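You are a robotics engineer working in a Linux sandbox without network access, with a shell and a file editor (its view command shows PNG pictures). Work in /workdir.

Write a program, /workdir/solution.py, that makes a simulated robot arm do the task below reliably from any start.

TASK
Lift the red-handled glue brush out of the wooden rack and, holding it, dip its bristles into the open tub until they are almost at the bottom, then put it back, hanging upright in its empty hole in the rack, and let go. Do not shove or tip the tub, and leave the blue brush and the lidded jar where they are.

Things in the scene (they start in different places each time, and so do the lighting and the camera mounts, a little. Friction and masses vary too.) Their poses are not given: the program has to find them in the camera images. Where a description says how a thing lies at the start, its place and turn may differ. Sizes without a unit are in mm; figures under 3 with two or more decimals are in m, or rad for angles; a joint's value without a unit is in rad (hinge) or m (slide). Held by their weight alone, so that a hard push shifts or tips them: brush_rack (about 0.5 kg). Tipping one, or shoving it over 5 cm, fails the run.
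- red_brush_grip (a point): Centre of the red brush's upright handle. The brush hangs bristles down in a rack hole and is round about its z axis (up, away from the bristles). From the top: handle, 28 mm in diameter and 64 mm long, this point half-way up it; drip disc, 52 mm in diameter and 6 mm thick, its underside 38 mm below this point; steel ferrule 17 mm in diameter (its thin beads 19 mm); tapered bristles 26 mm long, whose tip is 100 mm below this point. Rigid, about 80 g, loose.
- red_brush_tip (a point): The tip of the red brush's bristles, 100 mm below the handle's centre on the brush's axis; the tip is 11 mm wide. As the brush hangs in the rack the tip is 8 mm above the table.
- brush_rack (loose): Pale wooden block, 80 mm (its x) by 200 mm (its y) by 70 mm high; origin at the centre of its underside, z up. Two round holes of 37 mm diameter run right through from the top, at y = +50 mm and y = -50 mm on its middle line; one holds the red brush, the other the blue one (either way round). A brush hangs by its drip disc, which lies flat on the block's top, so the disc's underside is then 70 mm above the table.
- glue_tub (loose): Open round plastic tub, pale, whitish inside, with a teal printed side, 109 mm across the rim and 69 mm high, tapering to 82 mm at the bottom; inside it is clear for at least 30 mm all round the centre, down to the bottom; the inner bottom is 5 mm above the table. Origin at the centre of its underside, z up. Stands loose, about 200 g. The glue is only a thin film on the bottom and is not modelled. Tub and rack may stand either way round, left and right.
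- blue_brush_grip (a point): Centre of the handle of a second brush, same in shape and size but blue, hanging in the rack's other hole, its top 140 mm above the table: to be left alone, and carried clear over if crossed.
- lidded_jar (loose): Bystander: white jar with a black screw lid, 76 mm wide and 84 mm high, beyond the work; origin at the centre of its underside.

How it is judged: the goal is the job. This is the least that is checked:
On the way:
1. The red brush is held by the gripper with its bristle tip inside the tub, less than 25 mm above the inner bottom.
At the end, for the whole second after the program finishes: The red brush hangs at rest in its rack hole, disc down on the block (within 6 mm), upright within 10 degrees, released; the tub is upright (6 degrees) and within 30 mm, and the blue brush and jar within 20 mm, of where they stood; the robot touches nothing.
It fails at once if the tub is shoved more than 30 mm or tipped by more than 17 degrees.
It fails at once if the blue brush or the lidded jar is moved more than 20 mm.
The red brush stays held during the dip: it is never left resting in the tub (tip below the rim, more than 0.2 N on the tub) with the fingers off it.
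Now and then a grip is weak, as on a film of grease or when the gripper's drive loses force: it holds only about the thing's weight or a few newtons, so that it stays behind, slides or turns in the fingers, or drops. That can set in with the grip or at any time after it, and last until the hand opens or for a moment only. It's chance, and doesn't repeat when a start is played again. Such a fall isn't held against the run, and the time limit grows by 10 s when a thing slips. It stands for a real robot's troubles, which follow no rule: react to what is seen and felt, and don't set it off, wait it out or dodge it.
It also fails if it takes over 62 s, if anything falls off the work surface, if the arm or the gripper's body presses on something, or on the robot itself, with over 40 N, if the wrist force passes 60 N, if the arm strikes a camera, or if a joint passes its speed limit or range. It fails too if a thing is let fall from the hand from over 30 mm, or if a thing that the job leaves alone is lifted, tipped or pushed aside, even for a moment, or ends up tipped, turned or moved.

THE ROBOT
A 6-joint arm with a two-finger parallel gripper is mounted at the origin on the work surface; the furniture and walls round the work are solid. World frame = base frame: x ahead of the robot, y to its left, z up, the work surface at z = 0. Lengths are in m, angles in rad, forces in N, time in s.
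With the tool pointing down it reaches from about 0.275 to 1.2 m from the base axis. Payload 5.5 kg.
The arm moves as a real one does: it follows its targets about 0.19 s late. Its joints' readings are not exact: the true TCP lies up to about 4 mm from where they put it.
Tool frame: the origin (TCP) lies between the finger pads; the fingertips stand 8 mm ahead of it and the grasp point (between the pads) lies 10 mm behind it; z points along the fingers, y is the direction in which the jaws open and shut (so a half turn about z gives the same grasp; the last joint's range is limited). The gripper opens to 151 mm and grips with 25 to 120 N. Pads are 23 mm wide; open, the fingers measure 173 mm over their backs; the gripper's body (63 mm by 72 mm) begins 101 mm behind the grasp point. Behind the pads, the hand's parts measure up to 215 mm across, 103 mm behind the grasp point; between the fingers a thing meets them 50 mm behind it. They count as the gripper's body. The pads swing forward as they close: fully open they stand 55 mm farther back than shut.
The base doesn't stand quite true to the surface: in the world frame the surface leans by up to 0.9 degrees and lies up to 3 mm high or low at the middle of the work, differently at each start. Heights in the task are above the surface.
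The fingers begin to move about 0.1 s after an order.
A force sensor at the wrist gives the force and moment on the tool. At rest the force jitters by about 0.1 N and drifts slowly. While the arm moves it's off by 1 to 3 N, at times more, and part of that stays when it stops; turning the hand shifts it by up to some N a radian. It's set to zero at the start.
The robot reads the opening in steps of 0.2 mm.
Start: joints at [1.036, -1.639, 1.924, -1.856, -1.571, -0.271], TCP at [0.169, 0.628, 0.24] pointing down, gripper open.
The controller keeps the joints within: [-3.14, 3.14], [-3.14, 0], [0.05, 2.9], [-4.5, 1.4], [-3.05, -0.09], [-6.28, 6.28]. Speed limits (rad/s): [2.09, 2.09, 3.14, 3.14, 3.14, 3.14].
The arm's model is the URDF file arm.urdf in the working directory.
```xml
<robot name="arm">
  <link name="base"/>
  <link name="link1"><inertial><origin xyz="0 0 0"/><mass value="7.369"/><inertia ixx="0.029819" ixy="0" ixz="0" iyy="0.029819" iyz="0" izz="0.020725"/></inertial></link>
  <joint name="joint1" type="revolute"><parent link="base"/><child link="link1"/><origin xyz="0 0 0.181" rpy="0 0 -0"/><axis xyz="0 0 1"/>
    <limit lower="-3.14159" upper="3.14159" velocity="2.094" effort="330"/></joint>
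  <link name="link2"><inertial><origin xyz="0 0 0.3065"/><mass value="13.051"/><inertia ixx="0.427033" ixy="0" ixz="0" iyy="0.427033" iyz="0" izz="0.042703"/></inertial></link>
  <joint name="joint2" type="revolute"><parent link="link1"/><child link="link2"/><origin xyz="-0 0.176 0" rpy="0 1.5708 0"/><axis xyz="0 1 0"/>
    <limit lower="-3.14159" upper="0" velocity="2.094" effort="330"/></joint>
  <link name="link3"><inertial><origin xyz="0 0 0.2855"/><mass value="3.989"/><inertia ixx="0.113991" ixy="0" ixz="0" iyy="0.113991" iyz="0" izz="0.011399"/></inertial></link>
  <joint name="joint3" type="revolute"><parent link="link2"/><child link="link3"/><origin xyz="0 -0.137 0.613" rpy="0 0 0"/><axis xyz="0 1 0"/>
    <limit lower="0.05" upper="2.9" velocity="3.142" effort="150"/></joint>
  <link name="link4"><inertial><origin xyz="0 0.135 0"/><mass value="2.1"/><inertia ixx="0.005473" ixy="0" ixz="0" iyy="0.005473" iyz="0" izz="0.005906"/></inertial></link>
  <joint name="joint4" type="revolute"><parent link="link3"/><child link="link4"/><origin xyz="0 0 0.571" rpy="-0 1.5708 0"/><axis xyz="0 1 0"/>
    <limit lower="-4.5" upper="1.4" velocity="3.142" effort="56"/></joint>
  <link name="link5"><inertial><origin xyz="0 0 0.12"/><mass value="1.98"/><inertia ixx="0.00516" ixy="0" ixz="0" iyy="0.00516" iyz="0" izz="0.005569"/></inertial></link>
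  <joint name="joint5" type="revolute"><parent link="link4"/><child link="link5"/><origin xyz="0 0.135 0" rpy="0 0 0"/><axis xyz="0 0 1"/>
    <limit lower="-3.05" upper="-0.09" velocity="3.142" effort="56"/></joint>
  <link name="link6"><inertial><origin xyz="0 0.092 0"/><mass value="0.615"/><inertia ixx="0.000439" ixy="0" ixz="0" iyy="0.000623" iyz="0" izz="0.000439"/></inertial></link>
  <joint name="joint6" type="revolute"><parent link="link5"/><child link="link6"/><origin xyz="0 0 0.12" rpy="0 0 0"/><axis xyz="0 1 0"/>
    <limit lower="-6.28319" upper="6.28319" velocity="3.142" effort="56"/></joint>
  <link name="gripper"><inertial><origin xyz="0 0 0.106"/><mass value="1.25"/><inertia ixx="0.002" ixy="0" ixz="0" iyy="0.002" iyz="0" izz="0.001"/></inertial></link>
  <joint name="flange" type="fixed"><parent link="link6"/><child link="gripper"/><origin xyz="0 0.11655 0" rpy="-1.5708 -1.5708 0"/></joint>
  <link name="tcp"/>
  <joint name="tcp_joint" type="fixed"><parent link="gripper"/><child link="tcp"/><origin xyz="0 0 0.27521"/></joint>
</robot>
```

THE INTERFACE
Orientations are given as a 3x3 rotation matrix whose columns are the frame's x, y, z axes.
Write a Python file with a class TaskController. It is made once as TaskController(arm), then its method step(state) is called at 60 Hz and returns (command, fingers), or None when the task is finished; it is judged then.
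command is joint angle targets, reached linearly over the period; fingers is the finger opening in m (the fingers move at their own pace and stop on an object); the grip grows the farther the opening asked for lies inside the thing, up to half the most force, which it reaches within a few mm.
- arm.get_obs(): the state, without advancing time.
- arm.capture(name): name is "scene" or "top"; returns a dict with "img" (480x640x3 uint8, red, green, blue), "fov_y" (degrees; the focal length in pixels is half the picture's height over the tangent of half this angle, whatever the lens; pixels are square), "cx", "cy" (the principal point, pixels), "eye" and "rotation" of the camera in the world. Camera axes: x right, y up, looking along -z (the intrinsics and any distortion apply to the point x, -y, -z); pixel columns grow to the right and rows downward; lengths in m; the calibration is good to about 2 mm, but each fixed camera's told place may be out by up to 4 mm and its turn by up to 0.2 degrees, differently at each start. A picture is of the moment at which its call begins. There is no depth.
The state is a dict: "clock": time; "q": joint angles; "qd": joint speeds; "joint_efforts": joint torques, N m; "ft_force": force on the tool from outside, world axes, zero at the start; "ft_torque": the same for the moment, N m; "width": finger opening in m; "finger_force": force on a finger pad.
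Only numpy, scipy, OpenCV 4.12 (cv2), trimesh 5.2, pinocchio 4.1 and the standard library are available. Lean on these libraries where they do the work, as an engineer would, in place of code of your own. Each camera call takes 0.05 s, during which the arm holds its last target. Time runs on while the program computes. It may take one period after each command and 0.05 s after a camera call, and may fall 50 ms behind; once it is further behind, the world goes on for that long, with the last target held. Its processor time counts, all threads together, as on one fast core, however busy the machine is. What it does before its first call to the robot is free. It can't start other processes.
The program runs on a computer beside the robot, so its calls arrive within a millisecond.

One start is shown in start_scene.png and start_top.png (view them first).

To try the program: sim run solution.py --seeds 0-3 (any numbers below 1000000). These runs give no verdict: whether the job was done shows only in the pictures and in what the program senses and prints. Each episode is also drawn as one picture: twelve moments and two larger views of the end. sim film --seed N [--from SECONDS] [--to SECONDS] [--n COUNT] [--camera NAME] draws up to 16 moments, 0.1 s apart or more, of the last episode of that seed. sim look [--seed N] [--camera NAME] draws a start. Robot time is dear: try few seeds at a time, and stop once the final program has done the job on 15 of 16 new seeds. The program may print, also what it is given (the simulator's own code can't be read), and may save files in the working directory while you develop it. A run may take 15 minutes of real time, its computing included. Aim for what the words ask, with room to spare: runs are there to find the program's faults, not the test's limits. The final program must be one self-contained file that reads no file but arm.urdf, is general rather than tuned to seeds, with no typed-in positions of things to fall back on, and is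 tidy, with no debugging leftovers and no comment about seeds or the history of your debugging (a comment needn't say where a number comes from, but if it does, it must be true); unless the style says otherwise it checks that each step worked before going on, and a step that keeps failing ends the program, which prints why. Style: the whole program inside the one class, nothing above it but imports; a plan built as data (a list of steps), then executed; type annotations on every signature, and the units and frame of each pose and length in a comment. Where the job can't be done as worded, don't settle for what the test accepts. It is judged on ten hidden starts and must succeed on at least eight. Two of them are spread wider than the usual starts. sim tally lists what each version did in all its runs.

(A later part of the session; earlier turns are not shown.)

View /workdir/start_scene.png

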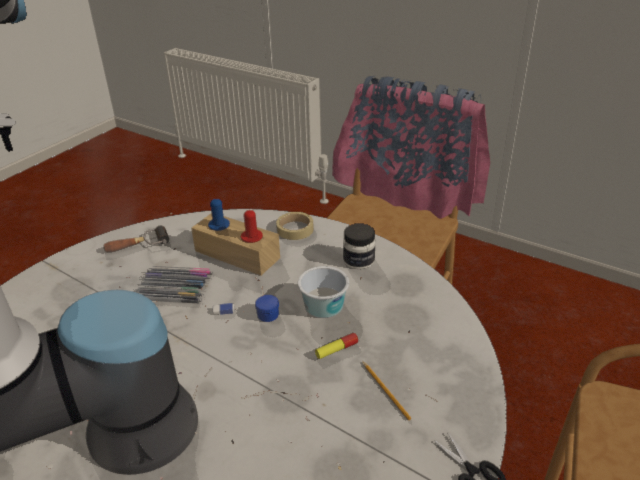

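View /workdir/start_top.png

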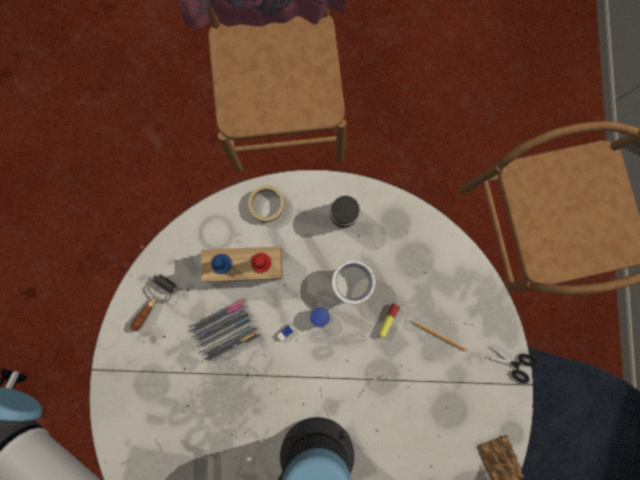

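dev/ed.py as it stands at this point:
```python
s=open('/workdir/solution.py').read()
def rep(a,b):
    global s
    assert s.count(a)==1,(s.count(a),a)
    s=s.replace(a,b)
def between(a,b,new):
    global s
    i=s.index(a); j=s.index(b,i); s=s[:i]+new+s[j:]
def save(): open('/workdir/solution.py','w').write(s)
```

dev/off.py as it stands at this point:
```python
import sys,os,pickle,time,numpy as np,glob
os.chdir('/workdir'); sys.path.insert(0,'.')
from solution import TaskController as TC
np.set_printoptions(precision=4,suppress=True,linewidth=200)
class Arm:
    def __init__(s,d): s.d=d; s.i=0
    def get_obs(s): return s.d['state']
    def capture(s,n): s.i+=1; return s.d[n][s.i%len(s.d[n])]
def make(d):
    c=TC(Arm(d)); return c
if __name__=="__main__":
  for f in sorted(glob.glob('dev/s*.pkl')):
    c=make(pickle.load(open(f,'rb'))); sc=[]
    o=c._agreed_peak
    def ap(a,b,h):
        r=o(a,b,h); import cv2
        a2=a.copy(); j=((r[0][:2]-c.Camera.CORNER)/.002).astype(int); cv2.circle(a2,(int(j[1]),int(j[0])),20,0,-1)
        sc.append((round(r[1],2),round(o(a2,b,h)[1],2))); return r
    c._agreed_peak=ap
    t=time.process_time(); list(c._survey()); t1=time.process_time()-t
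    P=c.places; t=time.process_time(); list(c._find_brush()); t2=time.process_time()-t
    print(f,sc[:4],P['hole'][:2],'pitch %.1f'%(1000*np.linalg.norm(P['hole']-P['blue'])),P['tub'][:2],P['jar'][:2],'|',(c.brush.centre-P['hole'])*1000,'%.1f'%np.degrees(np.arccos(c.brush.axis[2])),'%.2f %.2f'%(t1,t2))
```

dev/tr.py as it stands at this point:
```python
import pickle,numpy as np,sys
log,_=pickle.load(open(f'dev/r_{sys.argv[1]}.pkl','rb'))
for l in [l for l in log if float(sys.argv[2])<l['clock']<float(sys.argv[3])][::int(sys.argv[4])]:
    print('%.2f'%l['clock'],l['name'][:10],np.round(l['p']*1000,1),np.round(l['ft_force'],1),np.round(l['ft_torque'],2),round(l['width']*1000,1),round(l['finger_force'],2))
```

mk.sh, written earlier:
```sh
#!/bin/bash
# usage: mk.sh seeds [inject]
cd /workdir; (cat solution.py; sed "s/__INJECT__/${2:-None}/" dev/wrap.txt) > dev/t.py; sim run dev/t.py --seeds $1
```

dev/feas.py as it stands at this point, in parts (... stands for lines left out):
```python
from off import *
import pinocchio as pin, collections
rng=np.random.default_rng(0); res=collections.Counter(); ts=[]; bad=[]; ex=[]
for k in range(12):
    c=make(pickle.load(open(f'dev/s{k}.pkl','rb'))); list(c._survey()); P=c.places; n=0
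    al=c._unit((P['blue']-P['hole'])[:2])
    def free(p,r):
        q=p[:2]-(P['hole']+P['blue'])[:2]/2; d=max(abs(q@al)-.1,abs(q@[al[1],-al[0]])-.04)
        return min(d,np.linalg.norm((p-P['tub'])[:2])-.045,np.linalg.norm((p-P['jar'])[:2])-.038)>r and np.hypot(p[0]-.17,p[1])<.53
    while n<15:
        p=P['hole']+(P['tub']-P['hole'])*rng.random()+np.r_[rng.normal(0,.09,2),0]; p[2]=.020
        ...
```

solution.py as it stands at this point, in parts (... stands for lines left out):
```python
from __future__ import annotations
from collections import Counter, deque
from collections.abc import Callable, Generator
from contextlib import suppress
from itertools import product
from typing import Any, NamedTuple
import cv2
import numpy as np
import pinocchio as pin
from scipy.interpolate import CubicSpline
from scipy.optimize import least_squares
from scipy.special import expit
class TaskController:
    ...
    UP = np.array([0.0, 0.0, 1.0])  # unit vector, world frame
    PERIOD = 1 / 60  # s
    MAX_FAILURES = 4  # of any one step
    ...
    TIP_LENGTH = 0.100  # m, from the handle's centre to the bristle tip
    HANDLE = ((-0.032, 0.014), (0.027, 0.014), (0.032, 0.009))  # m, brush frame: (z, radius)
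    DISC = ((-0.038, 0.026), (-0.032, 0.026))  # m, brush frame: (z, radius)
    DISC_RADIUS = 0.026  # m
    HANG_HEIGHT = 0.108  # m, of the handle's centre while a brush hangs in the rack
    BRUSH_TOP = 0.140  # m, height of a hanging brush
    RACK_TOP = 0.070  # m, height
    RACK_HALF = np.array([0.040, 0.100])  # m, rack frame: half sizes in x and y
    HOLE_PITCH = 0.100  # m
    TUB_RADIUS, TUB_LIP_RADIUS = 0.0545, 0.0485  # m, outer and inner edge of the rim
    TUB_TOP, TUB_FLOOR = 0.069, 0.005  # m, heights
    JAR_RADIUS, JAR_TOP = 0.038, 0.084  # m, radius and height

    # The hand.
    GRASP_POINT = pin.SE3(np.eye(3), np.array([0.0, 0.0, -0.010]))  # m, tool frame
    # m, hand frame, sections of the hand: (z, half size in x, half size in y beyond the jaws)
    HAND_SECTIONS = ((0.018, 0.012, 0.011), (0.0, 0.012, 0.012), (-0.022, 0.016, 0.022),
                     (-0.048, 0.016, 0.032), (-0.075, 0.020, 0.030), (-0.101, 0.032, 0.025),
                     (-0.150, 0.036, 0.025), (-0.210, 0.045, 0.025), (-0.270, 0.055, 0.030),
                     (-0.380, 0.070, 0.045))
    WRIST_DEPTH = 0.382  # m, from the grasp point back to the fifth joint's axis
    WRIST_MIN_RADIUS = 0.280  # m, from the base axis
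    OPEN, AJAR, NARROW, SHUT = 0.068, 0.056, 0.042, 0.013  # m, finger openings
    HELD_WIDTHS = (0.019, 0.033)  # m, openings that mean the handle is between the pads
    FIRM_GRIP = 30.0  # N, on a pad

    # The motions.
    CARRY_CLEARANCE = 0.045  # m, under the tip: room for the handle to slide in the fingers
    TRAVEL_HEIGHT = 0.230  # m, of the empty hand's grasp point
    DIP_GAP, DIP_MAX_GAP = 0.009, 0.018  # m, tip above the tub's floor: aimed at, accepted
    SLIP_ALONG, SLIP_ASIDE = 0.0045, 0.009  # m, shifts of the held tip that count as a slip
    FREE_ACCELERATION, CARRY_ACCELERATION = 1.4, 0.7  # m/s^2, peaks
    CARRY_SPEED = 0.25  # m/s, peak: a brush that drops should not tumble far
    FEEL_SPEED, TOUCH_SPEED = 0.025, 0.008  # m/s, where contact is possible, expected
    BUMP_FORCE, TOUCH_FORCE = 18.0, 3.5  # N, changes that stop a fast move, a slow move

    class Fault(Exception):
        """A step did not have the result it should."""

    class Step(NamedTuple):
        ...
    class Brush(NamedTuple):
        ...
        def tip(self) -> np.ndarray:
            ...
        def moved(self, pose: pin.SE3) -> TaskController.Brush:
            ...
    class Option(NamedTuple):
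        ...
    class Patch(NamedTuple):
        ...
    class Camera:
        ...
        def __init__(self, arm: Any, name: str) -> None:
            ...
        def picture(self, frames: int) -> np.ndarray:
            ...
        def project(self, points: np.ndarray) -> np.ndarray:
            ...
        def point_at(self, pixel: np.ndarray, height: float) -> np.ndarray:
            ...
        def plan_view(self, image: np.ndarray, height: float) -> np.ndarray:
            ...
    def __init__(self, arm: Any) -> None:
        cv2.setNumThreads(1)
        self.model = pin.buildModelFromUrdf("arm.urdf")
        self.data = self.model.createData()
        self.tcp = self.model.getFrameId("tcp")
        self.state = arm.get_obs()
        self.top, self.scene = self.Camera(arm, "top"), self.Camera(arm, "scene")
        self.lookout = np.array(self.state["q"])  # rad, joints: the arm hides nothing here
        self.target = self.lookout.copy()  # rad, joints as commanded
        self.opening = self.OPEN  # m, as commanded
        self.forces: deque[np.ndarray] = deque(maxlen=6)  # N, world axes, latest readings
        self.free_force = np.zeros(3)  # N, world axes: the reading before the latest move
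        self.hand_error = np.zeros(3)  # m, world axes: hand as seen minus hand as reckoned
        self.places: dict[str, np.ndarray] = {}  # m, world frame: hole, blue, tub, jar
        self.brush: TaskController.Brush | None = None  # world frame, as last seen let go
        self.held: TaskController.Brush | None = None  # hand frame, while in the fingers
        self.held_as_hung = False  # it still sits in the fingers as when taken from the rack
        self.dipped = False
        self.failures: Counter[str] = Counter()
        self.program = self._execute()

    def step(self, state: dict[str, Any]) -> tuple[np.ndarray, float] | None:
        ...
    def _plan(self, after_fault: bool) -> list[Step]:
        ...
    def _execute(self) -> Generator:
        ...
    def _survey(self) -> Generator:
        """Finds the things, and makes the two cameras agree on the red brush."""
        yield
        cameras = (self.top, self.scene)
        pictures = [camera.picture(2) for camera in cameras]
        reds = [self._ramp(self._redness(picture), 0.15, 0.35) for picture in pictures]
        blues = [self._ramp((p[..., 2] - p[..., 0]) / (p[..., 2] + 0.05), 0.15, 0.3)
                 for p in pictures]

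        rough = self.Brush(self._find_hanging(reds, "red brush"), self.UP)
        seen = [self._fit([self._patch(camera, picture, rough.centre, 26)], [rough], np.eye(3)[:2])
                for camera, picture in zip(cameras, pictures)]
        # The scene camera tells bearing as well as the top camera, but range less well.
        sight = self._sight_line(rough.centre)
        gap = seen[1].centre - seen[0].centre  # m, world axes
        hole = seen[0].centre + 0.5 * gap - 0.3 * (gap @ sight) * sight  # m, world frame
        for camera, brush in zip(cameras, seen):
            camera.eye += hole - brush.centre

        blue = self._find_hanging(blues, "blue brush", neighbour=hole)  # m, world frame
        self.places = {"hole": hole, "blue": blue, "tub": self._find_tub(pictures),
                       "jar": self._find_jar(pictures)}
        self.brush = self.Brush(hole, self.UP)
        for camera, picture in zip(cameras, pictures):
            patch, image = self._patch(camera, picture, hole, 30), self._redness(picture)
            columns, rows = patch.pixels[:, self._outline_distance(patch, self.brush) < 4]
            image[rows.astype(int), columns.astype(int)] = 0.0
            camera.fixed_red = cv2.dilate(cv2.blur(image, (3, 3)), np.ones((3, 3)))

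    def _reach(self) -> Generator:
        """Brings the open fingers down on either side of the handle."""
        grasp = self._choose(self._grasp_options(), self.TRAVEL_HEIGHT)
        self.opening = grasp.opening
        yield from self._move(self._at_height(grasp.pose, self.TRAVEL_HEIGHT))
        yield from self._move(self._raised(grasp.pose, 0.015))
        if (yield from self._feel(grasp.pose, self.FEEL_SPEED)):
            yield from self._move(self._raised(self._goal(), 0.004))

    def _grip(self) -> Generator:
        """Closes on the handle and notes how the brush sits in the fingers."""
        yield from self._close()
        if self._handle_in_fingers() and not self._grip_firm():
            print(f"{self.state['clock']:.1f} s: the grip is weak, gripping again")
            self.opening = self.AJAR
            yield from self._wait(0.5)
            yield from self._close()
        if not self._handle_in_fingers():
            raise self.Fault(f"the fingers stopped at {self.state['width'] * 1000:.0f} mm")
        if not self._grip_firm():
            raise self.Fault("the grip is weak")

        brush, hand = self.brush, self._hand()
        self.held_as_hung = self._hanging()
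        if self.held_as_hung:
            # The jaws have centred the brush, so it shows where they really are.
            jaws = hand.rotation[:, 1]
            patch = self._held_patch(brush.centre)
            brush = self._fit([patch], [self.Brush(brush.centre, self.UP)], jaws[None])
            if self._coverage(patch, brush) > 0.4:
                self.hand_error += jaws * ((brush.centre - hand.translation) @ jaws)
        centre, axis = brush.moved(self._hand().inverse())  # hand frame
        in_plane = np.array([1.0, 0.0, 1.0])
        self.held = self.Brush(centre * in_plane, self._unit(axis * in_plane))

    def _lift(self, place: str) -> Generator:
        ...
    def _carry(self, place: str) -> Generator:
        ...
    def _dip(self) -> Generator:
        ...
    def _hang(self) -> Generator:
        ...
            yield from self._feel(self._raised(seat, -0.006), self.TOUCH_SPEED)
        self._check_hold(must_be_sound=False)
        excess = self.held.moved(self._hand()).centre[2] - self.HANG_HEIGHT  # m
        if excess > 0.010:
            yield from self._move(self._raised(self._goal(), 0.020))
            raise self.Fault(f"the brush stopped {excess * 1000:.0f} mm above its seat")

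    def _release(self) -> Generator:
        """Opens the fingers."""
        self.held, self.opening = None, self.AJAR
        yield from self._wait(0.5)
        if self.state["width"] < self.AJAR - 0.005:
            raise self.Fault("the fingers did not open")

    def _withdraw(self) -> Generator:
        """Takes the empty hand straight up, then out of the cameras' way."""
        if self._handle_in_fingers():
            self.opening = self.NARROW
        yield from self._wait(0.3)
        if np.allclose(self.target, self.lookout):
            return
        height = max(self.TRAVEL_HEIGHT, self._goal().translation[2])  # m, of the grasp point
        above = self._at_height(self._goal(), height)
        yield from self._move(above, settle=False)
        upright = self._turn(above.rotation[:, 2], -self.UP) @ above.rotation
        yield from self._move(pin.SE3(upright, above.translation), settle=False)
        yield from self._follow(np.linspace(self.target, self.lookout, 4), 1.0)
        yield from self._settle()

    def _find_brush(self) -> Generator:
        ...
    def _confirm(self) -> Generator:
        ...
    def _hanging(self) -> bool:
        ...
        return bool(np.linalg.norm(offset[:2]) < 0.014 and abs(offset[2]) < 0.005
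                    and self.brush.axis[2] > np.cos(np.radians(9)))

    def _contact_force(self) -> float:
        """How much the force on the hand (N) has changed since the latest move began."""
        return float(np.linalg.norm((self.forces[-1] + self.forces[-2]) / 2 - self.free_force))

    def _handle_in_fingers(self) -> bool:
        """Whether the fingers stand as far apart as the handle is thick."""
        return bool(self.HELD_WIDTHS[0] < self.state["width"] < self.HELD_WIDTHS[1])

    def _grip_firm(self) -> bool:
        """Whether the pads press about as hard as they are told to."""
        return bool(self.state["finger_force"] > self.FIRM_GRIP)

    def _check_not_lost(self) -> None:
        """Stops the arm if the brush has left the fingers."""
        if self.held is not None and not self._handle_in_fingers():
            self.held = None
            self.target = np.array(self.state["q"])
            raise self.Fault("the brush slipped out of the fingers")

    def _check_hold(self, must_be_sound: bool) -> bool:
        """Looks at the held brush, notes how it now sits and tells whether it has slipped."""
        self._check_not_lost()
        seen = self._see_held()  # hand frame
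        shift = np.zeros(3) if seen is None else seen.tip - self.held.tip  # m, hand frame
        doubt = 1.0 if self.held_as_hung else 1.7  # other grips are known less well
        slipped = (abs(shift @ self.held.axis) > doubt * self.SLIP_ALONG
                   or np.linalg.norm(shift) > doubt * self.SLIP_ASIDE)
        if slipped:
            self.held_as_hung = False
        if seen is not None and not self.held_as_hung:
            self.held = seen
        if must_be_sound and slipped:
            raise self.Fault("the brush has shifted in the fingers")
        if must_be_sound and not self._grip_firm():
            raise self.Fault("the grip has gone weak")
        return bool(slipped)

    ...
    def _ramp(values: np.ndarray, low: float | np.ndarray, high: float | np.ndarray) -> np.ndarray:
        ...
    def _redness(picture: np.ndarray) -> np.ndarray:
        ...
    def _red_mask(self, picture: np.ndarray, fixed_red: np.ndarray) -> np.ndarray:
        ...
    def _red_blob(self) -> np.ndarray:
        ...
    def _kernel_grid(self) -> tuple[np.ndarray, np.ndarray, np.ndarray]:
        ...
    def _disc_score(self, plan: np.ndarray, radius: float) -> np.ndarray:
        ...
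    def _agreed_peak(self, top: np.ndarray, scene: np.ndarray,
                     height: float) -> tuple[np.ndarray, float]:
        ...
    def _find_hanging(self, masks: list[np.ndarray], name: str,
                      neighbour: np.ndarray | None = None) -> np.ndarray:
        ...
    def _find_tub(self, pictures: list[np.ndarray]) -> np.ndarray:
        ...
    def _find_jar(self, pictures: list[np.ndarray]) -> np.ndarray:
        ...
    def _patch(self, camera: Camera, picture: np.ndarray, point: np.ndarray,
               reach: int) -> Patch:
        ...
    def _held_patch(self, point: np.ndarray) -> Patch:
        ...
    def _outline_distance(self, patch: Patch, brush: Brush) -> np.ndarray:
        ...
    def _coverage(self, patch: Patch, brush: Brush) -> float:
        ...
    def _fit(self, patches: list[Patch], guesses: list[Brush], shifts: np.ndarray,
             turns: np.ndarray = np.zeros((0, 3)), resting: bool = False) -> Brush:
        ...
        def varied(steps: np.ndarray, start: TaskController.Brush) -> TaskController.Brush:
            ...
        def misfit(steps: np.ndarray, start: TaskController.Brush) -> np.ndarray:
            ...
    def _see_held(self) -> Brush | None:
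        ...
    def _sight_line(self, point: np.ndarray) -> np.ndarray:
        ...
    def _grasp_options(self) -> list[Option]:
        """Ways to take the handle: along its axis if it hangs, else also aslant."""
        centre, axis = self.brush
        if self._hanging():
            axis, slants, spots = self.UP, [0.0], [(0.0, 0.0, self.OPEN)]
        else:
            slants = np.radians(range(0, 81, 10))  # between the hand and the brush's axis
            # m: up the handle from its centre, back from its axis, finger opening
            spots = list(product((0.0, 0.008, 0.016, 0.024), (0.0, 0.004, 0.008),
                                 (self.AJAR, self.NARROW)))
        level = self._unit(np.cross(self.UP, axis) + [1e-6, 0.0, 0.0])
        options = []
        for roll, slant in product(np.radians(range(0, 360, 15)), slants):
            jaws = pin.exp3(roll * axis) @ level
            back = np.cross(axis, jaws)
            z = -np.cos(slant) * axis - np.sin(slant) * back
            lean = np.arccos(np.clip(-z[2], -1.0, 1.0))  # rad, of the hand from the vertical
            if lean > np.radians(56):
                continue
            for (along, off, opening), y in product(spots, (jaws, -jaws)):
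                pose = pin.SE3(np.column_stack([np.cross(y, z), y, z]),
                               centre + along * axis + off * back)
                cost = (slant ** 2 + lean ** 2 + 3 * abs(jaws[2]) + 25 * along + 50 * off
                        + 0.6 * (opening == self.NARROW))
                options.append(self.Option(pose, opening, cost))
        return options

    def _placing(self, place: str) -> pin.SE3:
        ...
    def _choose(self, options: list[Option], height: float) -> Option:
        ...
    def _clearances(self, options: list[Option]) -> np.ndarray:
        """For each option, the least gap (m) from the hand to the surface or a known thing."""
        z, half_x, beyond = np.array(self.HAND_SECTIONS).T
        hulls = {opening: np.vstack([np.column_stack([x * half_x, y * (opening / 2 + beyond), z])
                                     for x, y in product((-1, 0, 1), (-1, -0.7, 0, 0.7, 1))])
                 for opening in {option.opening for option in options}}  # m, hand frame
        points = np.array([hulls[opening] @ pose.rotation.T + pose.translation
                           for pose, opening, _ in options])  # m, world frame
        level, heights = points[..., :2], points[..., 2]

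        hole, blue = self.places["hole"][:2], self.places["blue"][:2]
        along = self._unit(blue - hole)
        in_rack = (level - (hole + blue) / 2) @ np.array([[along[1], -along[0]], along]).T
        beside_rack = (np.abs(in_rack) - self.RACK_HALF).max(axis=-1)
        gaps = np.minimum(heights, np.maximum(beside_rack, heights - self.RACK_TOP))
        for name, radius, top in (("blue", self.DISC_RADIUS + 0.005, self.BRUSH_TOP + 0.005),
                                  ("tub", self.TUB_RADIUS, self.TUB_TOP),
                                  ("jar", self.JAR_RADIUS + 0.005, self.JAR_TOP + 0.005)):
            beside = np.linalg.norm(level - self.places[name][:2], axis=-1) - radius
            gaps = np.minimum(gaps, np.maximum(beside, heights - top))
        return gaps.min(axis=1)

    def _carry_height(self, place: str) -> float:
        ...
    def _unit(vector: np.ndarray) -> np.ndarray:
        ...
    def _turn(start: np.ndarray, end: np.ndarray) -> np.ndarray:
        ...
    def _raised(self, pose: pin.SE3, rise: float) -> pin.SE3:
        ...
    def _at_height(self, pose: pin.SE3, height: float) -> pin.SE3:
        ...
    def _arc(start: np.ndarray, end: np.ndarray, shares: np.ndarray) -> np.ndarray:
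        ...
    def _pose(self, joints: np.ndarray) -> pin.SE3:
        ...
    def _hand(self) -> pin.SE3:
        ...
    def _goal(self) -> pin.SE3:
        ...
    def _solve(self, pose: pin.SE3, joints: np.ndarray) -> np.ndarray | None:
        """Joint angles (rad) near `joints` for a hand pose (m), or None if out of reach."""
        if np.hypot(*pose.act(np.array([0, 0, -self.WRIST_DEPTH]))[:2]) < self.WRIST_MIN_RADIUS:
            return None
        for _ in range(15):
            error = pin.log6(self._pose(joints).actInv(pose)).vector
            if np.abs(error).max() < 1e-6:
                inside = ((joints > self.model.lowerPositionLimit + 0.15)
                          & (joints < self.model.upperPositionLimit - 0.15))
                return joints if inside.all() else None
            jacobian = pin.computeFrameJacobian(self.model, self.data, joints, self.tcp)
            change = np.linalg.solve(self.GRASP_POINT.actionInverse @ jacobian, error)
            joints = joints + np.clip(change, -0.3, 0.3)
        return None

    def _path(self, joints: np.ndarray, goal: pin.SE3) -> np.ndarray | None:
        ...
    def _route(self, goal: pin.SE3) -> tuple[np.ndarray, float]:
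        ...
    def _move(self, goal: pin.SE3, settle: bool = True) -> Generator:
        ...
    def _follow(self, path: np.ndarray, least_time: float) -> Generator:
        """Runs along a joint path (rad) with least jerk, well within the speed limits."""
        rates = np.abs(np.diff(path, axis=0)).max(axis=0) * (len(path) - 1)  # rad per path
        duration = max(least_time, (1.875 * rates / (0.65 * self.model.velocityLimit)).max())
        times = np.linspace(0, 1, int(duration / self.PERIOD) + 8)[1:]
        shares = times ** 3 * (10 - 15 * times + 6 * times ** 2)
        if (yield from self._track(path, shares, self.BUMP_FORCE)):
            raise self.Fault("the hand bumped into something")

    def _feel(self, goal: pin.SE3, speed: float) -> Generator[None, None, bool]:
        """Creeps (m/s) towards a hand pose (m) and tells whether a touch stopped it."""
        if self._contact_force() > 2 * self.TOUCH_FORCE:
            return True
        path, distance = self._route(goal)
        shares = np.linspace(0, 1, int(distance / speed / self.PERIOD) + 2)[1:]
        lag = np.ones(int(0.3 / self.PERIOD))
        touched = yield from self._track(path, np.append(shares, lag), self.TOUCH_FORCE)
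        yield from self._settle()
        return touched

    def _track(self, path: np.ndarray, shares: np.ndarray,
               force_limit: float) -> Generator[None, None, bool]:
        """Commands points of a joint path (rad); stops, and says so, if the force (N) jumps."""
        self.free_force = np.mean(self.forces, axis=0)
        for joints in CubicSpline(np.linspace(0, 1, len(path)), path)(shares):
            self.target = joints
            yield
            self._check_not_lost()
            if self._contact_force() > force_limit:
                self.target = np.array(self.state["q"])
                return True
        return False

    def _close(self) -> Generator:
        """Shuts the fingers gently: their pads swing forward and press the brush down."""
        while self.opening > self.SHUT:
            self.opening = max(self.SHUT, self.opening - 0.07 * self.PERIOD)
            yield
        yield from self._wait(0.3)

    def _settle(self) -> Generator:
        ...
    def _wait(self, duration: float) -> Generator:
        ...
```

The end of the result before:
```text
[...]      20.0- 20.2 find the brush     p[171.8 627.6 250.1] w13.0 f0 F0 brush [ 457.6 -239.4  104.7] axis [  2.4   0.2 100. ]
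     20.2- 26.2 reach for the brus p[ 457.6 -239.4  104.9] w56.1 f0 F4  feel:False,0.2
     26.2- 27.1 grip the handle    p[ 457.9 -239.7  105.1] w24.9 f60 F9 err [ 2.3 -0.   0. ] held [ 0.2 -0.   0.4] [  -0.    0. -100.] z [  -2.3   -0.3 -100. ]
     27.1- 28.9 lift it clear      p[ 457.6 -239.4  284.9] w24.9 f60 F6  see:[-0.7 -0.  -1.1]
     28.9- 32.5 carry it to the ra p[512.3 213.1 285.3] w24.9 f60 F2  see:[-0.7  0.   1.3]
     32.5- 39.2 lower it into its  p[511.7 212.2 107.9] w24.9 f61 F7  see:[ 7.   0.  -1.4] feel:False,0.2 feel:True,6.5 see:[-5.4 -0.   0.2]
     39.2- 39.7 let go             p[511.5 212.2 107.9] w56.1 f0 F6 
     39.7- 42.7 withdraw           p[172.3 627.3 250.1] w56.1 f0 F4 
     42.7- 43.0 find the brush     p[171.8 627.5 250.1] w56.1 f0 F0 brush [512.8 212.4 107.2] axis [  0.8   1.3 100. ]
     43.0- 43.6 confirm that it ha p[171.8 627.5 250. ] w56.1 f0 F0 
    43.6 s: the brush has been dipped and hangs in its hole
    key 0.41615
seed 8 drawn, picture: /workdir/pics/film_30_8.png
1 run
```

```bash
cd /workdir; python3 - <<'E'
import sys; sys.path.insert(0,'dev')
from ed import *
rep('''        if slipped:
            self.held_as_hung = False
        if seen is not None and not self.held_as_hung:
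            self.held = seen
''','''        if slipped:
            self.held, self.held_as_hung = seen, False
        elif seen is not None and not self.held_as_hung:
            self.held = self.Brush((self.held.centre + seen.centre) / 2,
                                   self._unit(self.held.axis + seen.axis))
''')
rep("np.radians(range(0, 81, 10))","np.radians(range(0, 91, 10))")
rep("0.068, 0.056, 0.042, 0.013","0.068, 0.056, 0.038, 0.013")
save()
E
OMP_NUM_THREADS=1 python3 dev/feas.py
```

```text
Counter({'ok': 158, 'no grasp': 22}) 0.16226073364556956 0.5913301279999992
[(0, array([0.63, 0.02]), 233), (0, array([ 0.6 , -0.14]), 87), (0, array([ 0.48, -0.21]), 353), (2, array([ 0.54, -0.12]), 103), (2, array([0.47, 0.06]), 5), (3, array([0.62, 0.05]), 238), (3, array([ 0.54, -0.12]), 128), (4, array([ 0.54, -0.16]), 286), (4, array([ 0.61, -0.04]), 310), (5, array([0.52, 0.1 ]), 214), (5, array([0.51, 0.08]), 58), (5, array([ 0.56, -0.  ]), 297), (5, array([ 0.51, -0.16]), 271), (6, array([ 0.51, -0.19]), 188), (7, array([ 0.21, -0.04]), 169), (7, array([ 0.4 , -0.04]), 12), (7, array([0.56, 0.04]), 229), (7, array([0.58, 0.07]), 237), (9, array([ 0.34, -0.02]), 168), (10, array([ 0.38, -0.11]), 54), (10, array([ 0.4 , -0.16]), 289), (10, array([ 0.55, -0.03]), 101)]
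[[49.9796 -2.644   0.197 ]
 [49.9796 -0.1626  0.3422]
 [49.9796  5.8648  0.4805]
 [69.9912  6.7508  0.7587]
 [90.      7.1925  0.8752]
 [90.      7.9     0.9398]
 [90.      7.9     0.9707]]
```

```bash
cd /workdir; python3 - <<'E'
import sys; sys.path.insert(0,'dev')
from ed import *
rep("cost = (slant ** 2 + lean ** 2","cost = (slant ** 4 + lean ** 2")
rep("    WRIST_MIN_RADIUS = 0.280  # m, from the base axis\n","    WRIST_MIN_RADIUS = 0.280  # m, from the base axis\n    WRIST_MIN_HEIGHT = 0.170  # m, of the fourth and fifth joints\n")
rep('''                return joints if inside.all() else None
''','''                wrist_height = min(self.data.oMi[joint].translation[2] for joint in (4, 5))  # m
                return joints if inside.all() and wrist_height > self.WRIST_MIN_HEIGHT else None
''')
save()
E
OMP_NUM_THREADS=1 python3 dev/feas.py | grep -v "^\[(" ; python3 - <<'E'
import sys; sys.path.insert(0,'dev')
from off import *
import cv2
c=make(pickle.load(open('dev/s0.pkl','rb')))
im=[cv2.resize(cam.plan_view(cam.picture(1),0)[...,::-1],None,fx=1,fy=1) for cam in (c.top,c.scene)]
cv2.imwrite('dev/m.png',np.hstack([c.top.arm.d[n][0]['img'][...,::-1] for n in ('top','scene')]))
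for z in (0,.1,.2): print(z,c.scene.point_at([420,95],z),c.top.point_at([260,15],z),c.top.point_at([560,135],z),c.scene.point_at([600,362],z))
E
```

```text
Counter({'ok': 158, 'no grasp': 22}) 0.19772478887341757 0.8295018540000001
[[49.9796 -2.9894  0.197 ]
 [49.9796 -1.6024  0.3286]
 [49.9796  2.5872  0.4777]
 [59.986   6.3916  0.6797]
 [79.9957  7.1925  0.8369]
 [90.      7.9     0.9364]
 [90.      7.9     0.9656]]
0 [1.6436 0.2607 0.    ] [1.2003 0.1866 0.    ] [ 0.8572 -0.6358  0.    ] [ 0.5713 -0.6409  0.    ]
0.1 [1.4101 0.1528 0.1   ] [1.1455 0.1727 0.1   ] [ 0.8269 -0.5909  0.1   ] [ 0.46   -0.6461  0.1   ]
0.2 [1.1766 0.045  0.2   ] [1.0906 0.1589 0.2   ] [ 0.7965 -0.546   0.2   ] [ 0.3487 -0.6512  0.2   ]
```

```bash
cd /workdir; dev/mk.sh 11 "('carry it to the tub',1,1.2,0.031,0.8)"| cut -c1-190; cp dev/wrap.txt dev/wrap0.txt; cat >> dev/wrap.txt <<'E'
    def _grasp_options(s):
        o = super()._grasp_options()
        return o if s._hanging() else [x for x in o if -x.pose.rotation[:, 2] @ s.brush.axis < 0.1]
E
dev/mk.sh 9 "('carry it to the tub',1,1.6,0.031,0.8)"| cut -c1-190; cp dev/wrap0.txt dev/wrap.txt
```

```text
seed 11: ran (44.14 s, 0.91 s of it while the program computed)
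  peaks (forces smoothed over 0.04 s; joint_speed as a share of its limit): {'wrist_N': 9.75, 'joint_speed': 0.62}
  printed:
      0.1-  0.1 find the things    p[169.5 627.5 250. ] w150.8 f0 F0 brush [446.8 134.6 108. ] axis [  0.   0. 100.] {'hole': array([446.8, 134.6, 108. ]), 'blue': array([482., 230., 108.]),
      0.1-  4.5 reach for the brus p[446.7 134.7 108.2] w68.0 f0 F4  feel:False,0.2
      4.5-  5.6 grip the handle    p[441.8 134.6 108.5] w24.9 f60 F10 err [-5.4 -0.  -0. ] held [0.  0.  0.5] [  -0.    0. -100.] z [   0.1   -0.  -100. ]
      5.6-  7.1 lift the brush out p[441.4 134.6 229.1] w24.7 f60 F7  see:[ 2.6 -0.   1. ]
    INJECT 8.275
      7.1-  9.3 carry it to the tu p[ 431.9 -145.   229.5] w16.7 f0 F2 
    9.3 s: 'carry it to the tub' failed: the brush slipped out of the fingers
      9.3- 12.5 withdraw           p[164.5 627.4 250. ] w13.0 f0 F3 
     12.5- 12.8 find the brush     p[164.1 627.6 250.1] w13.0 f0 F0 brush [525.5 -59.1  21.9] axis [-32.8 -93.8 -11.4]
     12.8- 19.0 reach for the brus p[525.2 -59.9  30.1] w56.1 f0 F4  feel:False,0.2
     19.0- 19.9 grip the handle    p[525.6 -60.1  30.3] w22.1 f61 F12 err [-5.4 -0.  -0. ] held [-4.2 -0.   7.3] [-86.6   0.  -50. ] z [ 19.7  56.2 -80.3]
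     19.9- 22.1 lift the brush out p[525.2 -60.  284.9] w21.9 f61 F9  see:[ 1.2 -0.  -0.9]
     22.1- 24.5 carry it to the tu p[ 433.3 -142.3  285.2] w21.9 f61 F3  see:[-0.5 -0.  -4.7]
     24.5- 27.3 dip it             p[ 434.4 -139.3  112.5] w21.9 f61 F2  feel:False,0.2 see:[-2.4 -0.  -3.1]
     27.3- 28.7 lift it clear      p[ 434.5 -139.2  226. ] w21.9 f61 F2  see:[-0.4 -0.  -0.3]
     28.7- 31.2 carry it to the ra p[463.5 133.1 226.4] w21.9 f61 F2  see:[ 2.6 -0.   1.1]
     31.2- 37.1 lower it into its  p[461.3 133.6 104.8] w21.9 f61 F6  see:[ 1.6 -0.  -0.4] feel:False,0.2 feel:True,4.8 see:[ 0.5 -0.   0.7]
     37.1- 37.6 let go             p[461.3 133.5 104.9] w56.1 f0 F7 
     37.6- 41.9 withdraw           p[164.5 627.3 250. ] w56.1 f0 F4 
     41.9- 42.2 find the brush     p[164.1 627.6 250. ] w56.1 f0 F0 brush [446.3 133.9 106.8] axis [ 3.2  3.1 99.9]
     42.2- 42.8 confirm that it ha p[164.  627.6 250. ] w56.1 f0 F0 
    42.8 s: the brush has been dipped and hangs in its hole
    key 0.40377
seed 11 drawn, picture: /workdir/pics/film_31_11.png
1 run
seed 9: ran (26.12 s, 0.51 s of it while the program computed)
  peaks (forces smoothed over 0.04 s; joint_speed as a share of its limit): {'wrist_N': 34.57, 'joint_speed': 0.61}
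  printed:
      0.1-  0.1 find the things    p[169.5 627.5 250. ] w150.8 f0 F0 brush [ 582.7 -205.7  108. ] axis [  0.   0. 100.] {'hole': array([ 582.7, -205.7,  108. ]), 'blue': array([ 562., -112.,
      0.1-  5.1 reach for the brus p[ 582.7 -205.6  108.2] w68.0 f0 F4  feel:False,0.2
      5.1-  6.2 grip the handle    p[ 587.  -207.   108.5] w24.9 f59 F9 err [ 4.  -1.1  0. ] held [0.2 0.  0.5] [  -0.    0. -100.] z [   0.1   -0.1 -100. ]
      6.2-  7.9 lift the brush out p[ 586.7 -206.7  285. ] w24.9 f60 F7  see:[ 1.2 -0.  -1.1]
    INJECT 9.5417
      7.9- 10.6 carry it to the tu p[457.6 121.7 285.5] w16.7 f0 F2 
    10.6 s: 'carry it to the tub' failed: the brush slipped out of the fingers
     10.6- 13.0 withdraw           p[173.9 626.1 250. ] w13.0 f0 F4 
     13.0- 13.2 find the brush     p[173.5 626.4 250. ] w13.0 f0 F1 brush [584.3 105.6  18.8] axis [-64.   74.8 -17.2]
     13.2- 18.9 reach for the brus p[583.6 106.7  37.4] w56.1 f0 F42  feel:True,7.0
     18.9- 19.8 grip the handle    p[583.9 106.4  38.2] w17.1 f53 F14 err [ 4.  -1.1  0. ] held None None z [ 11.3 -13.1 -98.5]
    19.8 s: 'grip the handle' failed: the fingers stopped at 17 mm
     19.8- 23.7 withdraw           p[173.7 626.3 249.9] w16.7 f51 F12 
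     23.7- 23.7 find the brush     p[173.7 626.3 249.9] w16.7 f51 F0 brush [584.3 105.6  18.8] axis [-64.   74.8 -17.2]
    23.7 s: 'find the brush' failed: the red brush is not to be seen
     23.7- 24.1 withdraw           p[173.4 626.3 249.9] w16.7 f51 F1 
     24.1- 24.1 find the brush     p[173.4 626.3 249.9] w16.7 f51 F0 brush [584.3 105.6  18.8] axis [-64.   74.8 -17.2]
    24.1 s: 'find the brush' failed: the red brush is not to be seen
     24.1- 24.4 withdraw           p[173.4 626.3 249.9] w16.7 f51 F1 
     24.4- 24.4 find the brush     p[173.4 626.3 249.9] w16.7 f51 F0 brush [584.3 105.6  18.8] axis [-64.   74.8 -17.2]
    24.4 s: 'find the brush' failed: the red brush is not to be seen
     24.4- 24.8 withdraw           p[173.4 626.3 249.9] w16.7 f51 F1 
     24.8- 24.8 find the brush     p[173.4 626.3 249.9] w16.7 f51 F0 brush [584.3 105.6  18.8] axis [-64.   74.8 -17.2]
    24.8 s: 'find the brush' failed: the red brush is not to be seen
    Giving up: 'find the brush' keeps failing: the red brush is not to be seen
    key 0.42050
seed 9 drawn, picture: /workdir/pics/film_32_9.png
1 run
```

View /workdir/pics/film_32_9.png

```bash
cd /workdir; python3 dev/tr.py 0.42050 18.2 19.9 3; python3 - <<'E'
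import pickle,cv2,numpy as np
log,sh=pickle.load(open('dev/r_0.42050.pkl','rb'))
a=[c for t,n,c in sh if n=='top' and t<14][-1]['img'][160:300,200:370,::-1]; b=[c for t,n,c in sh if n=='scene' and t<14][-1]['img'][180:320,200:370,::-1]
cv2.imwrite('dev/m.png',cv2.resize(np.hstack([a,b]),None,fx=4,fy=4,interpolation=cv2.INTER_CUBIC))
E
```

View /workdir/dev/m.png

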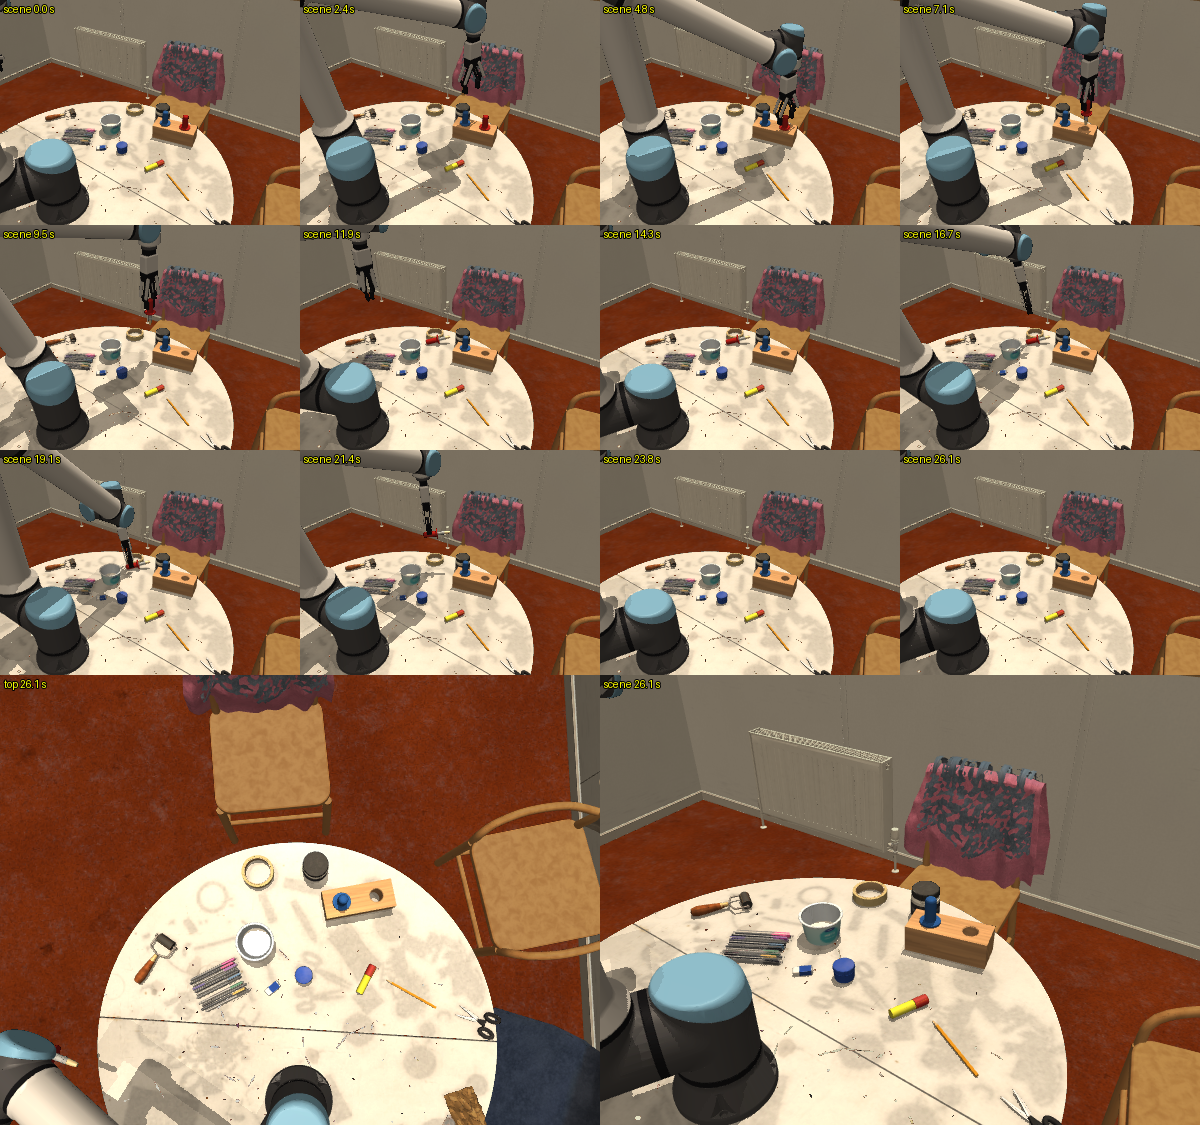

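```text
18.21 reach for  [584.  106.6  33.1] [-19.    3.3  36.2] [ 0.73  5.12 -0.26] 56.1 18.73
18.26 reach for  [584.  106.7  33.1] [-17.9   1.8  30. ] [ 0.35  5.16 -0.32] 56.1 15.24
18.31 reach for  [583.9 106.7  33.3] [-12.1   1.2  19.6] [ 0.25  3.65 -0.24] 56.1 9.92
18.36 reach for  [583.8 106.7  33.5] [-8.3  0.7 13.1] [ 0.26  2.58 -0.18] 56.1 6.65
18.41 reach for  [583.7 106.7  33.7] [-6.1  0.5  9.4] [ 0.29  1.97 -0.13] 56.1 4.86
18.46 reach for  [583.7 106.7  33.7] [-4.8  0.4  7.5] [ 0.31  1.62 -0.1 ] 56.1 3.87
18.51 reach for  [583.7 106.7  33.9] [-3.7  0.5  5.3] [ 0.34  1.26 -0.08] 56.1 2.83
18.56 reach for  [583.5 106.7  34.1] [-1.5  0.4  1.4] [ 0.38  0.75 -0.03] 56.1 0.85
18.61 reach for  [583.5 106.6  34.7] [-0.3  0.5 -0.5] [ 0.43  0.37 -0.01] 56.1 0.0
18.66 reach for  [583.5 106.7  35.6] [-0.4  0.2 -0.3] [ 0.42  0.37 -0.01] 56.1 0.0
18.71 reach for  [583.6 106.7  36.3] [-0.1  0.2 -0.1] [ 0.43  0.35 -0.02] 56.1 0.0
18.76 reach for  [583.5 106.7  36.8] [-0.3  0.3 -0.1] [ 0.42  0.36 -0.02] 56.1 0.0
18.81 reach for  [583.6 106.7  37.2] [-0.3  0.4  0.2] [ 0.43  0.36 -0.01] 56.1 0.0
18.86 grip the h [583.6 106.7  37.4] [-0.3  0.6 -0.1] [ 0.43  0.36 -0.02] 56.1 0.0
18.91 grip the h [583.6 106.7  37.5] [-0.3  0.5 -0.1] [ 0.42  0.37 -0.02] 56.1 0.0
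18.96 grip the h [583.6 106.7  37.6] [-0.3  0.3  0.1] [ 0.42  0.36 -0.01] 56.1 0.0
19.01 grip the h [583.6 106.6  37.6] [-0.3  0.4 -0.1] [ 0.42  0.36 -0.01] 53.0 0.0
19.06 grip the h [583.5 106.7  37.6] [-0.2  0.2 -0.1] [ 0.42  0.36 -0.01] 49.5 0.0
19.11 grip the h [583.5 106.6  37.7] [-0.2  0.4 -0.1] [ 0.43  0.35 -0.01] 46.1 0.0
19.16 grip the h [583.5 106.7  37.7] [-0.3  0.2 -0.2] [ 0.43  0.35 -0.01] 42.5 0.0
19.21 grip the h [583.6 106.6  37.7] [-0.2  0.3 -0.1] [ 0.43  0.36 -0.01] 39.0 0.0
19.26 grip the h [583.6 106.7  37.7] [-0.1  0.3 -0.2] [ 0.42  0.37 -0.01] 35.6 0.0
19.31 grip the h [583.6 106.7  37.7] [-0.1  0.2 -0.1] [ 0.43  0.35 -0.01] 32.0 0.0
19.36 grip the h [583.6 106.6  37.7] [-0.4  0.4  0.6] [ 0.41  0.43 -0.02] 28.5 0.29
19.41 grip the h [583.6 106.7  37.7] [-0.4  0.3  0.9] [ 0.38  0.42 -0.03] 25.1 0.41
19.46 grip the h [583.7 106.6  37.8] [-2.1 -0.6  4.5] [-0.25  0.89 -0.29] 21.9 15.21
19.51 grip the h [583.8 106.5  38. ] [-4.3 -0.7  9.5] [-0.51  1.62 -0.48] 19.2 37.81
19.56 grip the h [583.9 106.5  38.2] [-5.3 -1.3 11. ] [-0.76  1.84 -0.54] 17.1 53.4
19.61 grip the h [583.9 106.4  38.2] [-4.9 -1.1 10.5] [-0.72  1.71 -0.52] 17.1 53.2
19.66 grip the h [583.9 106.4  38.2] [-4.8 -1.2 10.4] [-0.71  1.7  -0.52] 17.1 53.18
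19.71 grip the h [583.9 106.4  38.2] [-5.  -1.2 10.3] [-0.72  1.69 -0.52] 17.1 53.17
19.76 grip the h [583.9 106.4  38.2] [-4.8 -1.3 10.4] [-0.71  1.69 -0.51] 17.1 53.16
19.81 withdraw [583.9 106.4  38.2] [-4.8 -1.2 10.3] [-0.72  1.69 -0.52] 17.1 53.16
19.86 withdraw [583.9 106.5  38.2] [-4.8 -1.1 10.3] [-0.71  1.69 -0.51] 17.1 53.16
```

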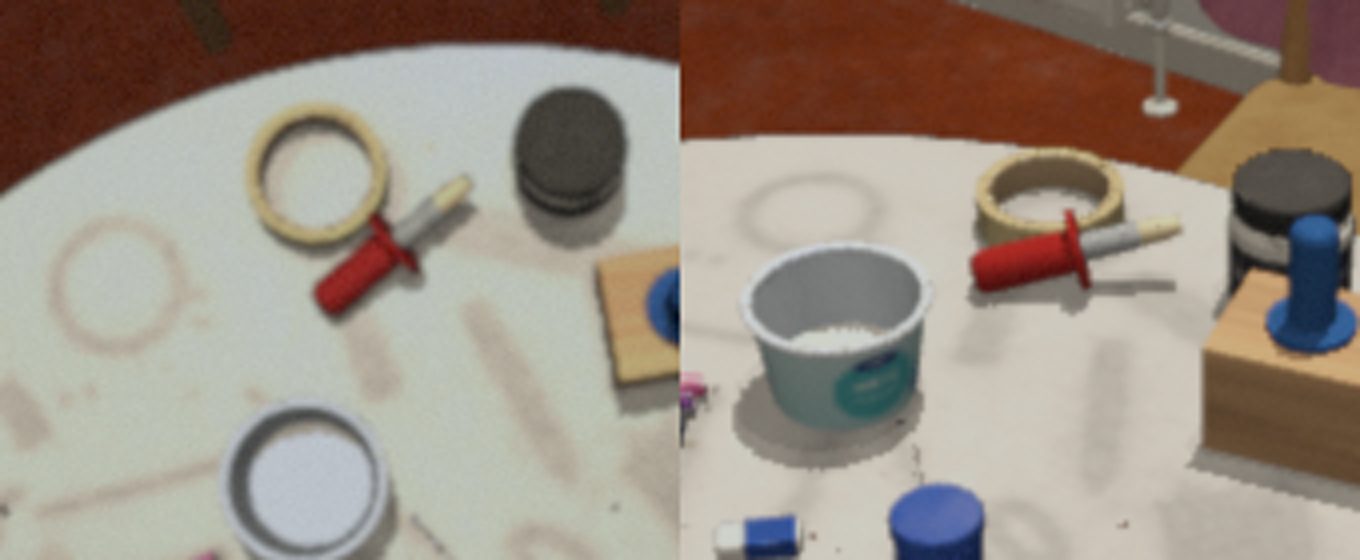

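```bash
cd /workdir; python3 - <<'E'
import sys; sys.path.insert(0,'dev')
from ed import *
import ed
rep("0.068, 0.056, 0.038, 0.013","0.068, 0.056, 0.038, 0.008")
rep("    HELD_WIDTHS = (0.019, 0.033)  # m, openings that mean the handle is between the pads\n",
    "    HANDLE_WIDTHS = (0.020, 0.033)  # m, openings read with the handle well between the pads\n    EMPTY_WIDTH = 0.012  # m, below this opening the fingers hold nothing\n")
rep("    JAR_RADIUS, JAR_TOP = 0.038, 0.084  # m, radius and height\n","    JAR_RADIUS, JAR_TOP = 0.038, 0.084  # m, radius and height\n    CLUTTER_TOP = 0.035  # m, height assumed for other coloured things on the surface\n")
rep("FEEL_SPEED, TOUCH_SPEED = 0.025, 0.008  # m/s, where contact is possible, expected","FEEL_SPEED, TOUCH_SPEED = 0.022, 0.010  # m/s, where contact is possible, and likely")
rep("        self.brush: TaskController.Brush | None","        self.clutter_gap = np.zeros(self.Camera.CELLS[::-1])  # m, plan view: to nearest clutter\n        self.tried: list[pin.SE3] = []  # m, hand poses already tried on a fallen brush\n        self.brush: TaskController.Brush | None")
rep('''            camera.fixed_red = cv2.dilate(cv2.blur(image, (3, 3)), np.ones((3, 3)))
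''','''            camera.fixed_red = cv2.dilate(cv2.blur(image, (3, 3)), np.ones((3, 3)))
        plan = self.top.plan_view(pictures[0], self.CLUTTER_TOP)
        bare = (plan.min(axis=2) > 0.76 * plan.max(axis=2)).astype(np.uint8)
        self.clutter_gap = self.Camera.CELL * cv2.distanceTransform(
            cv2.medianBlur(bare, 3), cv2.DIST_L2, 3)
''')
between("        yield from self._move(self._raised(grasp.pose, 0.015))","    def _grip(",'''        if self._hanging():
            yield from self._move(self._raised(grasp.pose, 0.012))
        else:
            self.tried.append(grasp.pose)
            yield from self._move(self._raised(grasp.pose, 0.030))
        speed = self.FEEL_SPEED if self._hanging() else self.TOUCH_SPEED  # m/s
        if (yield from self._feel(grasp.pose, speed)):
            # Leave room for the pads, which swing forward as they close.
            yield from self._move(self._raised(self._goal(), 0.004))
            if self._goal().translation[2] > grasp.pose.translation[2] + 0.010:
                raise self.Fault("a finger came down on something")

''')
between("        yield from self._close()\n        if self._handle_in","        brush, hand = self.brush, self._hand()",'''        yield from self._close()
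        if not self._hand_empty() and not self._grip_firm():
            print(f"{self.state['clock']:.1f} s: the grip is weak, gripping again")
            yield from self._open(self.NARROW if self.tried else self.AJAR)
            yield from self._close()
        width, force = self.state["width"], self.state["finger_force"]  # m, N
        if not (self.HANDLE_WIDTHS[0] < width < self.HANDLE_WIDTHS[1] and self._grip_firm()):
            yield from self._open(self.NARROW)
            raise self.Fault(f"no sound grip: {force:.0f} N at {width * 1000:.0f} mm")

'''.replace("self.NARROW if self.tried else self.AJAR","opening").replace("        yield from self._close()\n        if not self._hand_e","        opening = self.opening  # m\n        yield from self._close()\n        if not self._hand_e").replace("self._open(self.NARROW)","self._open(opening)"))
between('''    def _release(self)''','''        if np.allclose(self.target''','''    def _release(self) -> Generator:
        """Lets go of the seated brush."""
        self.held = None
        yield from self._open(self.AJAR)

    def _withdraw(self) -> Generator:
        """Takes the empty hand straight up, then out of the cameras' way."""
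        yield from self._wait(0.2)
        if self.state["finger_force"] > 1.0:
            yield from self._open(self.AJAR)
''')
between('''    def _handle_in_fingers(''','''    def _grip_firm''','''    def _hand_empty(self) -> bool:
        """Whether the fingers have shut on nothing."""
        return bool(self.state["width"] < self.EMPTY_WIDTH)

''')
rep("if self.held is not None and not self._handle_in_fingers():","if self.held is not None and self._hand_empty():")
rep('''    def _close(self)''','''    def _open(self, opening: float) -> Generator:
        """Opens the fingers (m) and waits until they are there."""
        self.opening = opening
        for _ in range(int(1.5 / self.PERIOD)):
            yield
            if self.state["width"] > opening - 0.002:
                return
        raise self.Fault("the fingers did not open")

    def _close(self)''')
rep("        yield from self._wait(0.3)\n\n    def _settle","        yield from self._wait(0.25)\n\n    def _settle")
rep('''                        + 0.6 * (opening == self.NARROW))
''','''                        + 0.6 * (opening == self.NARROW))
                cost += sum(np.linalg.norm(old.translation - pose.translation) < 0.012
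                            and old.rotation[:, 2] @ z > 0.95 for old in self.tried)
''')
rep('''        return gaps.min(axis=1)
''','''        cells = np.round((level - self.Camera.CORNER) / self.Camera.CELL).astype(int)
        cells = np.clip(cells, 0, np.array(self.clutter_gap.shape) - 1)
        beside = self.clutter_gap[cells[..., 0], cells[..., 1]] - 0.002
        return np.minimum(gaps, np.maximum(beside, heights - self.CLUTTER_TOP)).min(axis=1)
''')
rep("from the hand to the surface or a known thing","from the hand to the surface or a thing on it")
rep('''        touched = yield from self._track(path, np.append(shares, lag), self.TOUCH_FORCE)
''','''        touched = yield from self._track(path, np.append(shares, lag), self.TOUCH_FORCE, 0.5)
''')
rep("self._track(path, shares, self.BUMP_FORCE)","self._track(path, shares, self.BUMP_FORCE, 0.0)")
between("    def _track(","        self.free_force = np.mean",'''    def _track(self, path: np.ndarray, shares: np.ndarray, force_limit: float,
               recoil: float) -> Generator[None, None, bool]:
        """Commands points of a joint path (rad); stops, and says so, if the force (N) jumps.

        On stopping, the target springs back by `recoil` times the arm's lag behind it.
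        """
''')
rep('''                self.target = np.array(self.state["q"])
                return True
''','''                self.target = self.state["q"] - recoil * (joints - self.state["q"])
                return True
''')
save()
E
cat > dev/chk9.py <<'E'
from off import *
import cv2
ims=[]
for k in (9,6,4,2):
    c=make(pickle.load(open(f'dev/s{k}.pkl','rb'))); list(c._survey()); ims.append((c.clutter_gap[:300]>0)*255)
    if k==9:
        c.brush=c.Brush(np.array([.5843,.1056,.0188]),c._unit(np.array([-64,74.8,-17.2]))); g=c._choose(c._grasp_options(),.23); print(g,c._clearances([g]))
cv2.imwrite('dev/m.png',np.vstack([np.hstack(ims[:2]),np.hstack(ims[2:])]).astype(np.uint8))
E
export OMP_NUM_THREADS=1; python3 dev/chk9.py; python3 dev/feas.py | grep -v "^\[("
```

View /workdir/dev/m.png

```text
Option(pose=SE3(array([[-0.4987,  0.7598,  0.4171,  0.5839],[ 0.5828,  0.6501, -0.4875,  0.1061],[-0.6416, -0.    , -0.767 ,  0.0227],[ 0.    ,  0.    ,  0.    ,  1.    ]])), opening=0.056, cost=np.float64(1.8877953100752296)) [-0.002]
Counter({'ok': 158, 'no grasp': 22}) 0.20627878942405062 0.6659629379999998
[[49.9796 -2.9894  0.197 ]
 [49.9796 -2.2677  0.3283]
 [49.9796 -1.3621  0.4662]
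 [59.986   3.5256  0.672 ]
 [79.9957  6.7428  0.8363]
 [90.      7.1925  0.9364]
 [90.      7.9     0.9656]]
```

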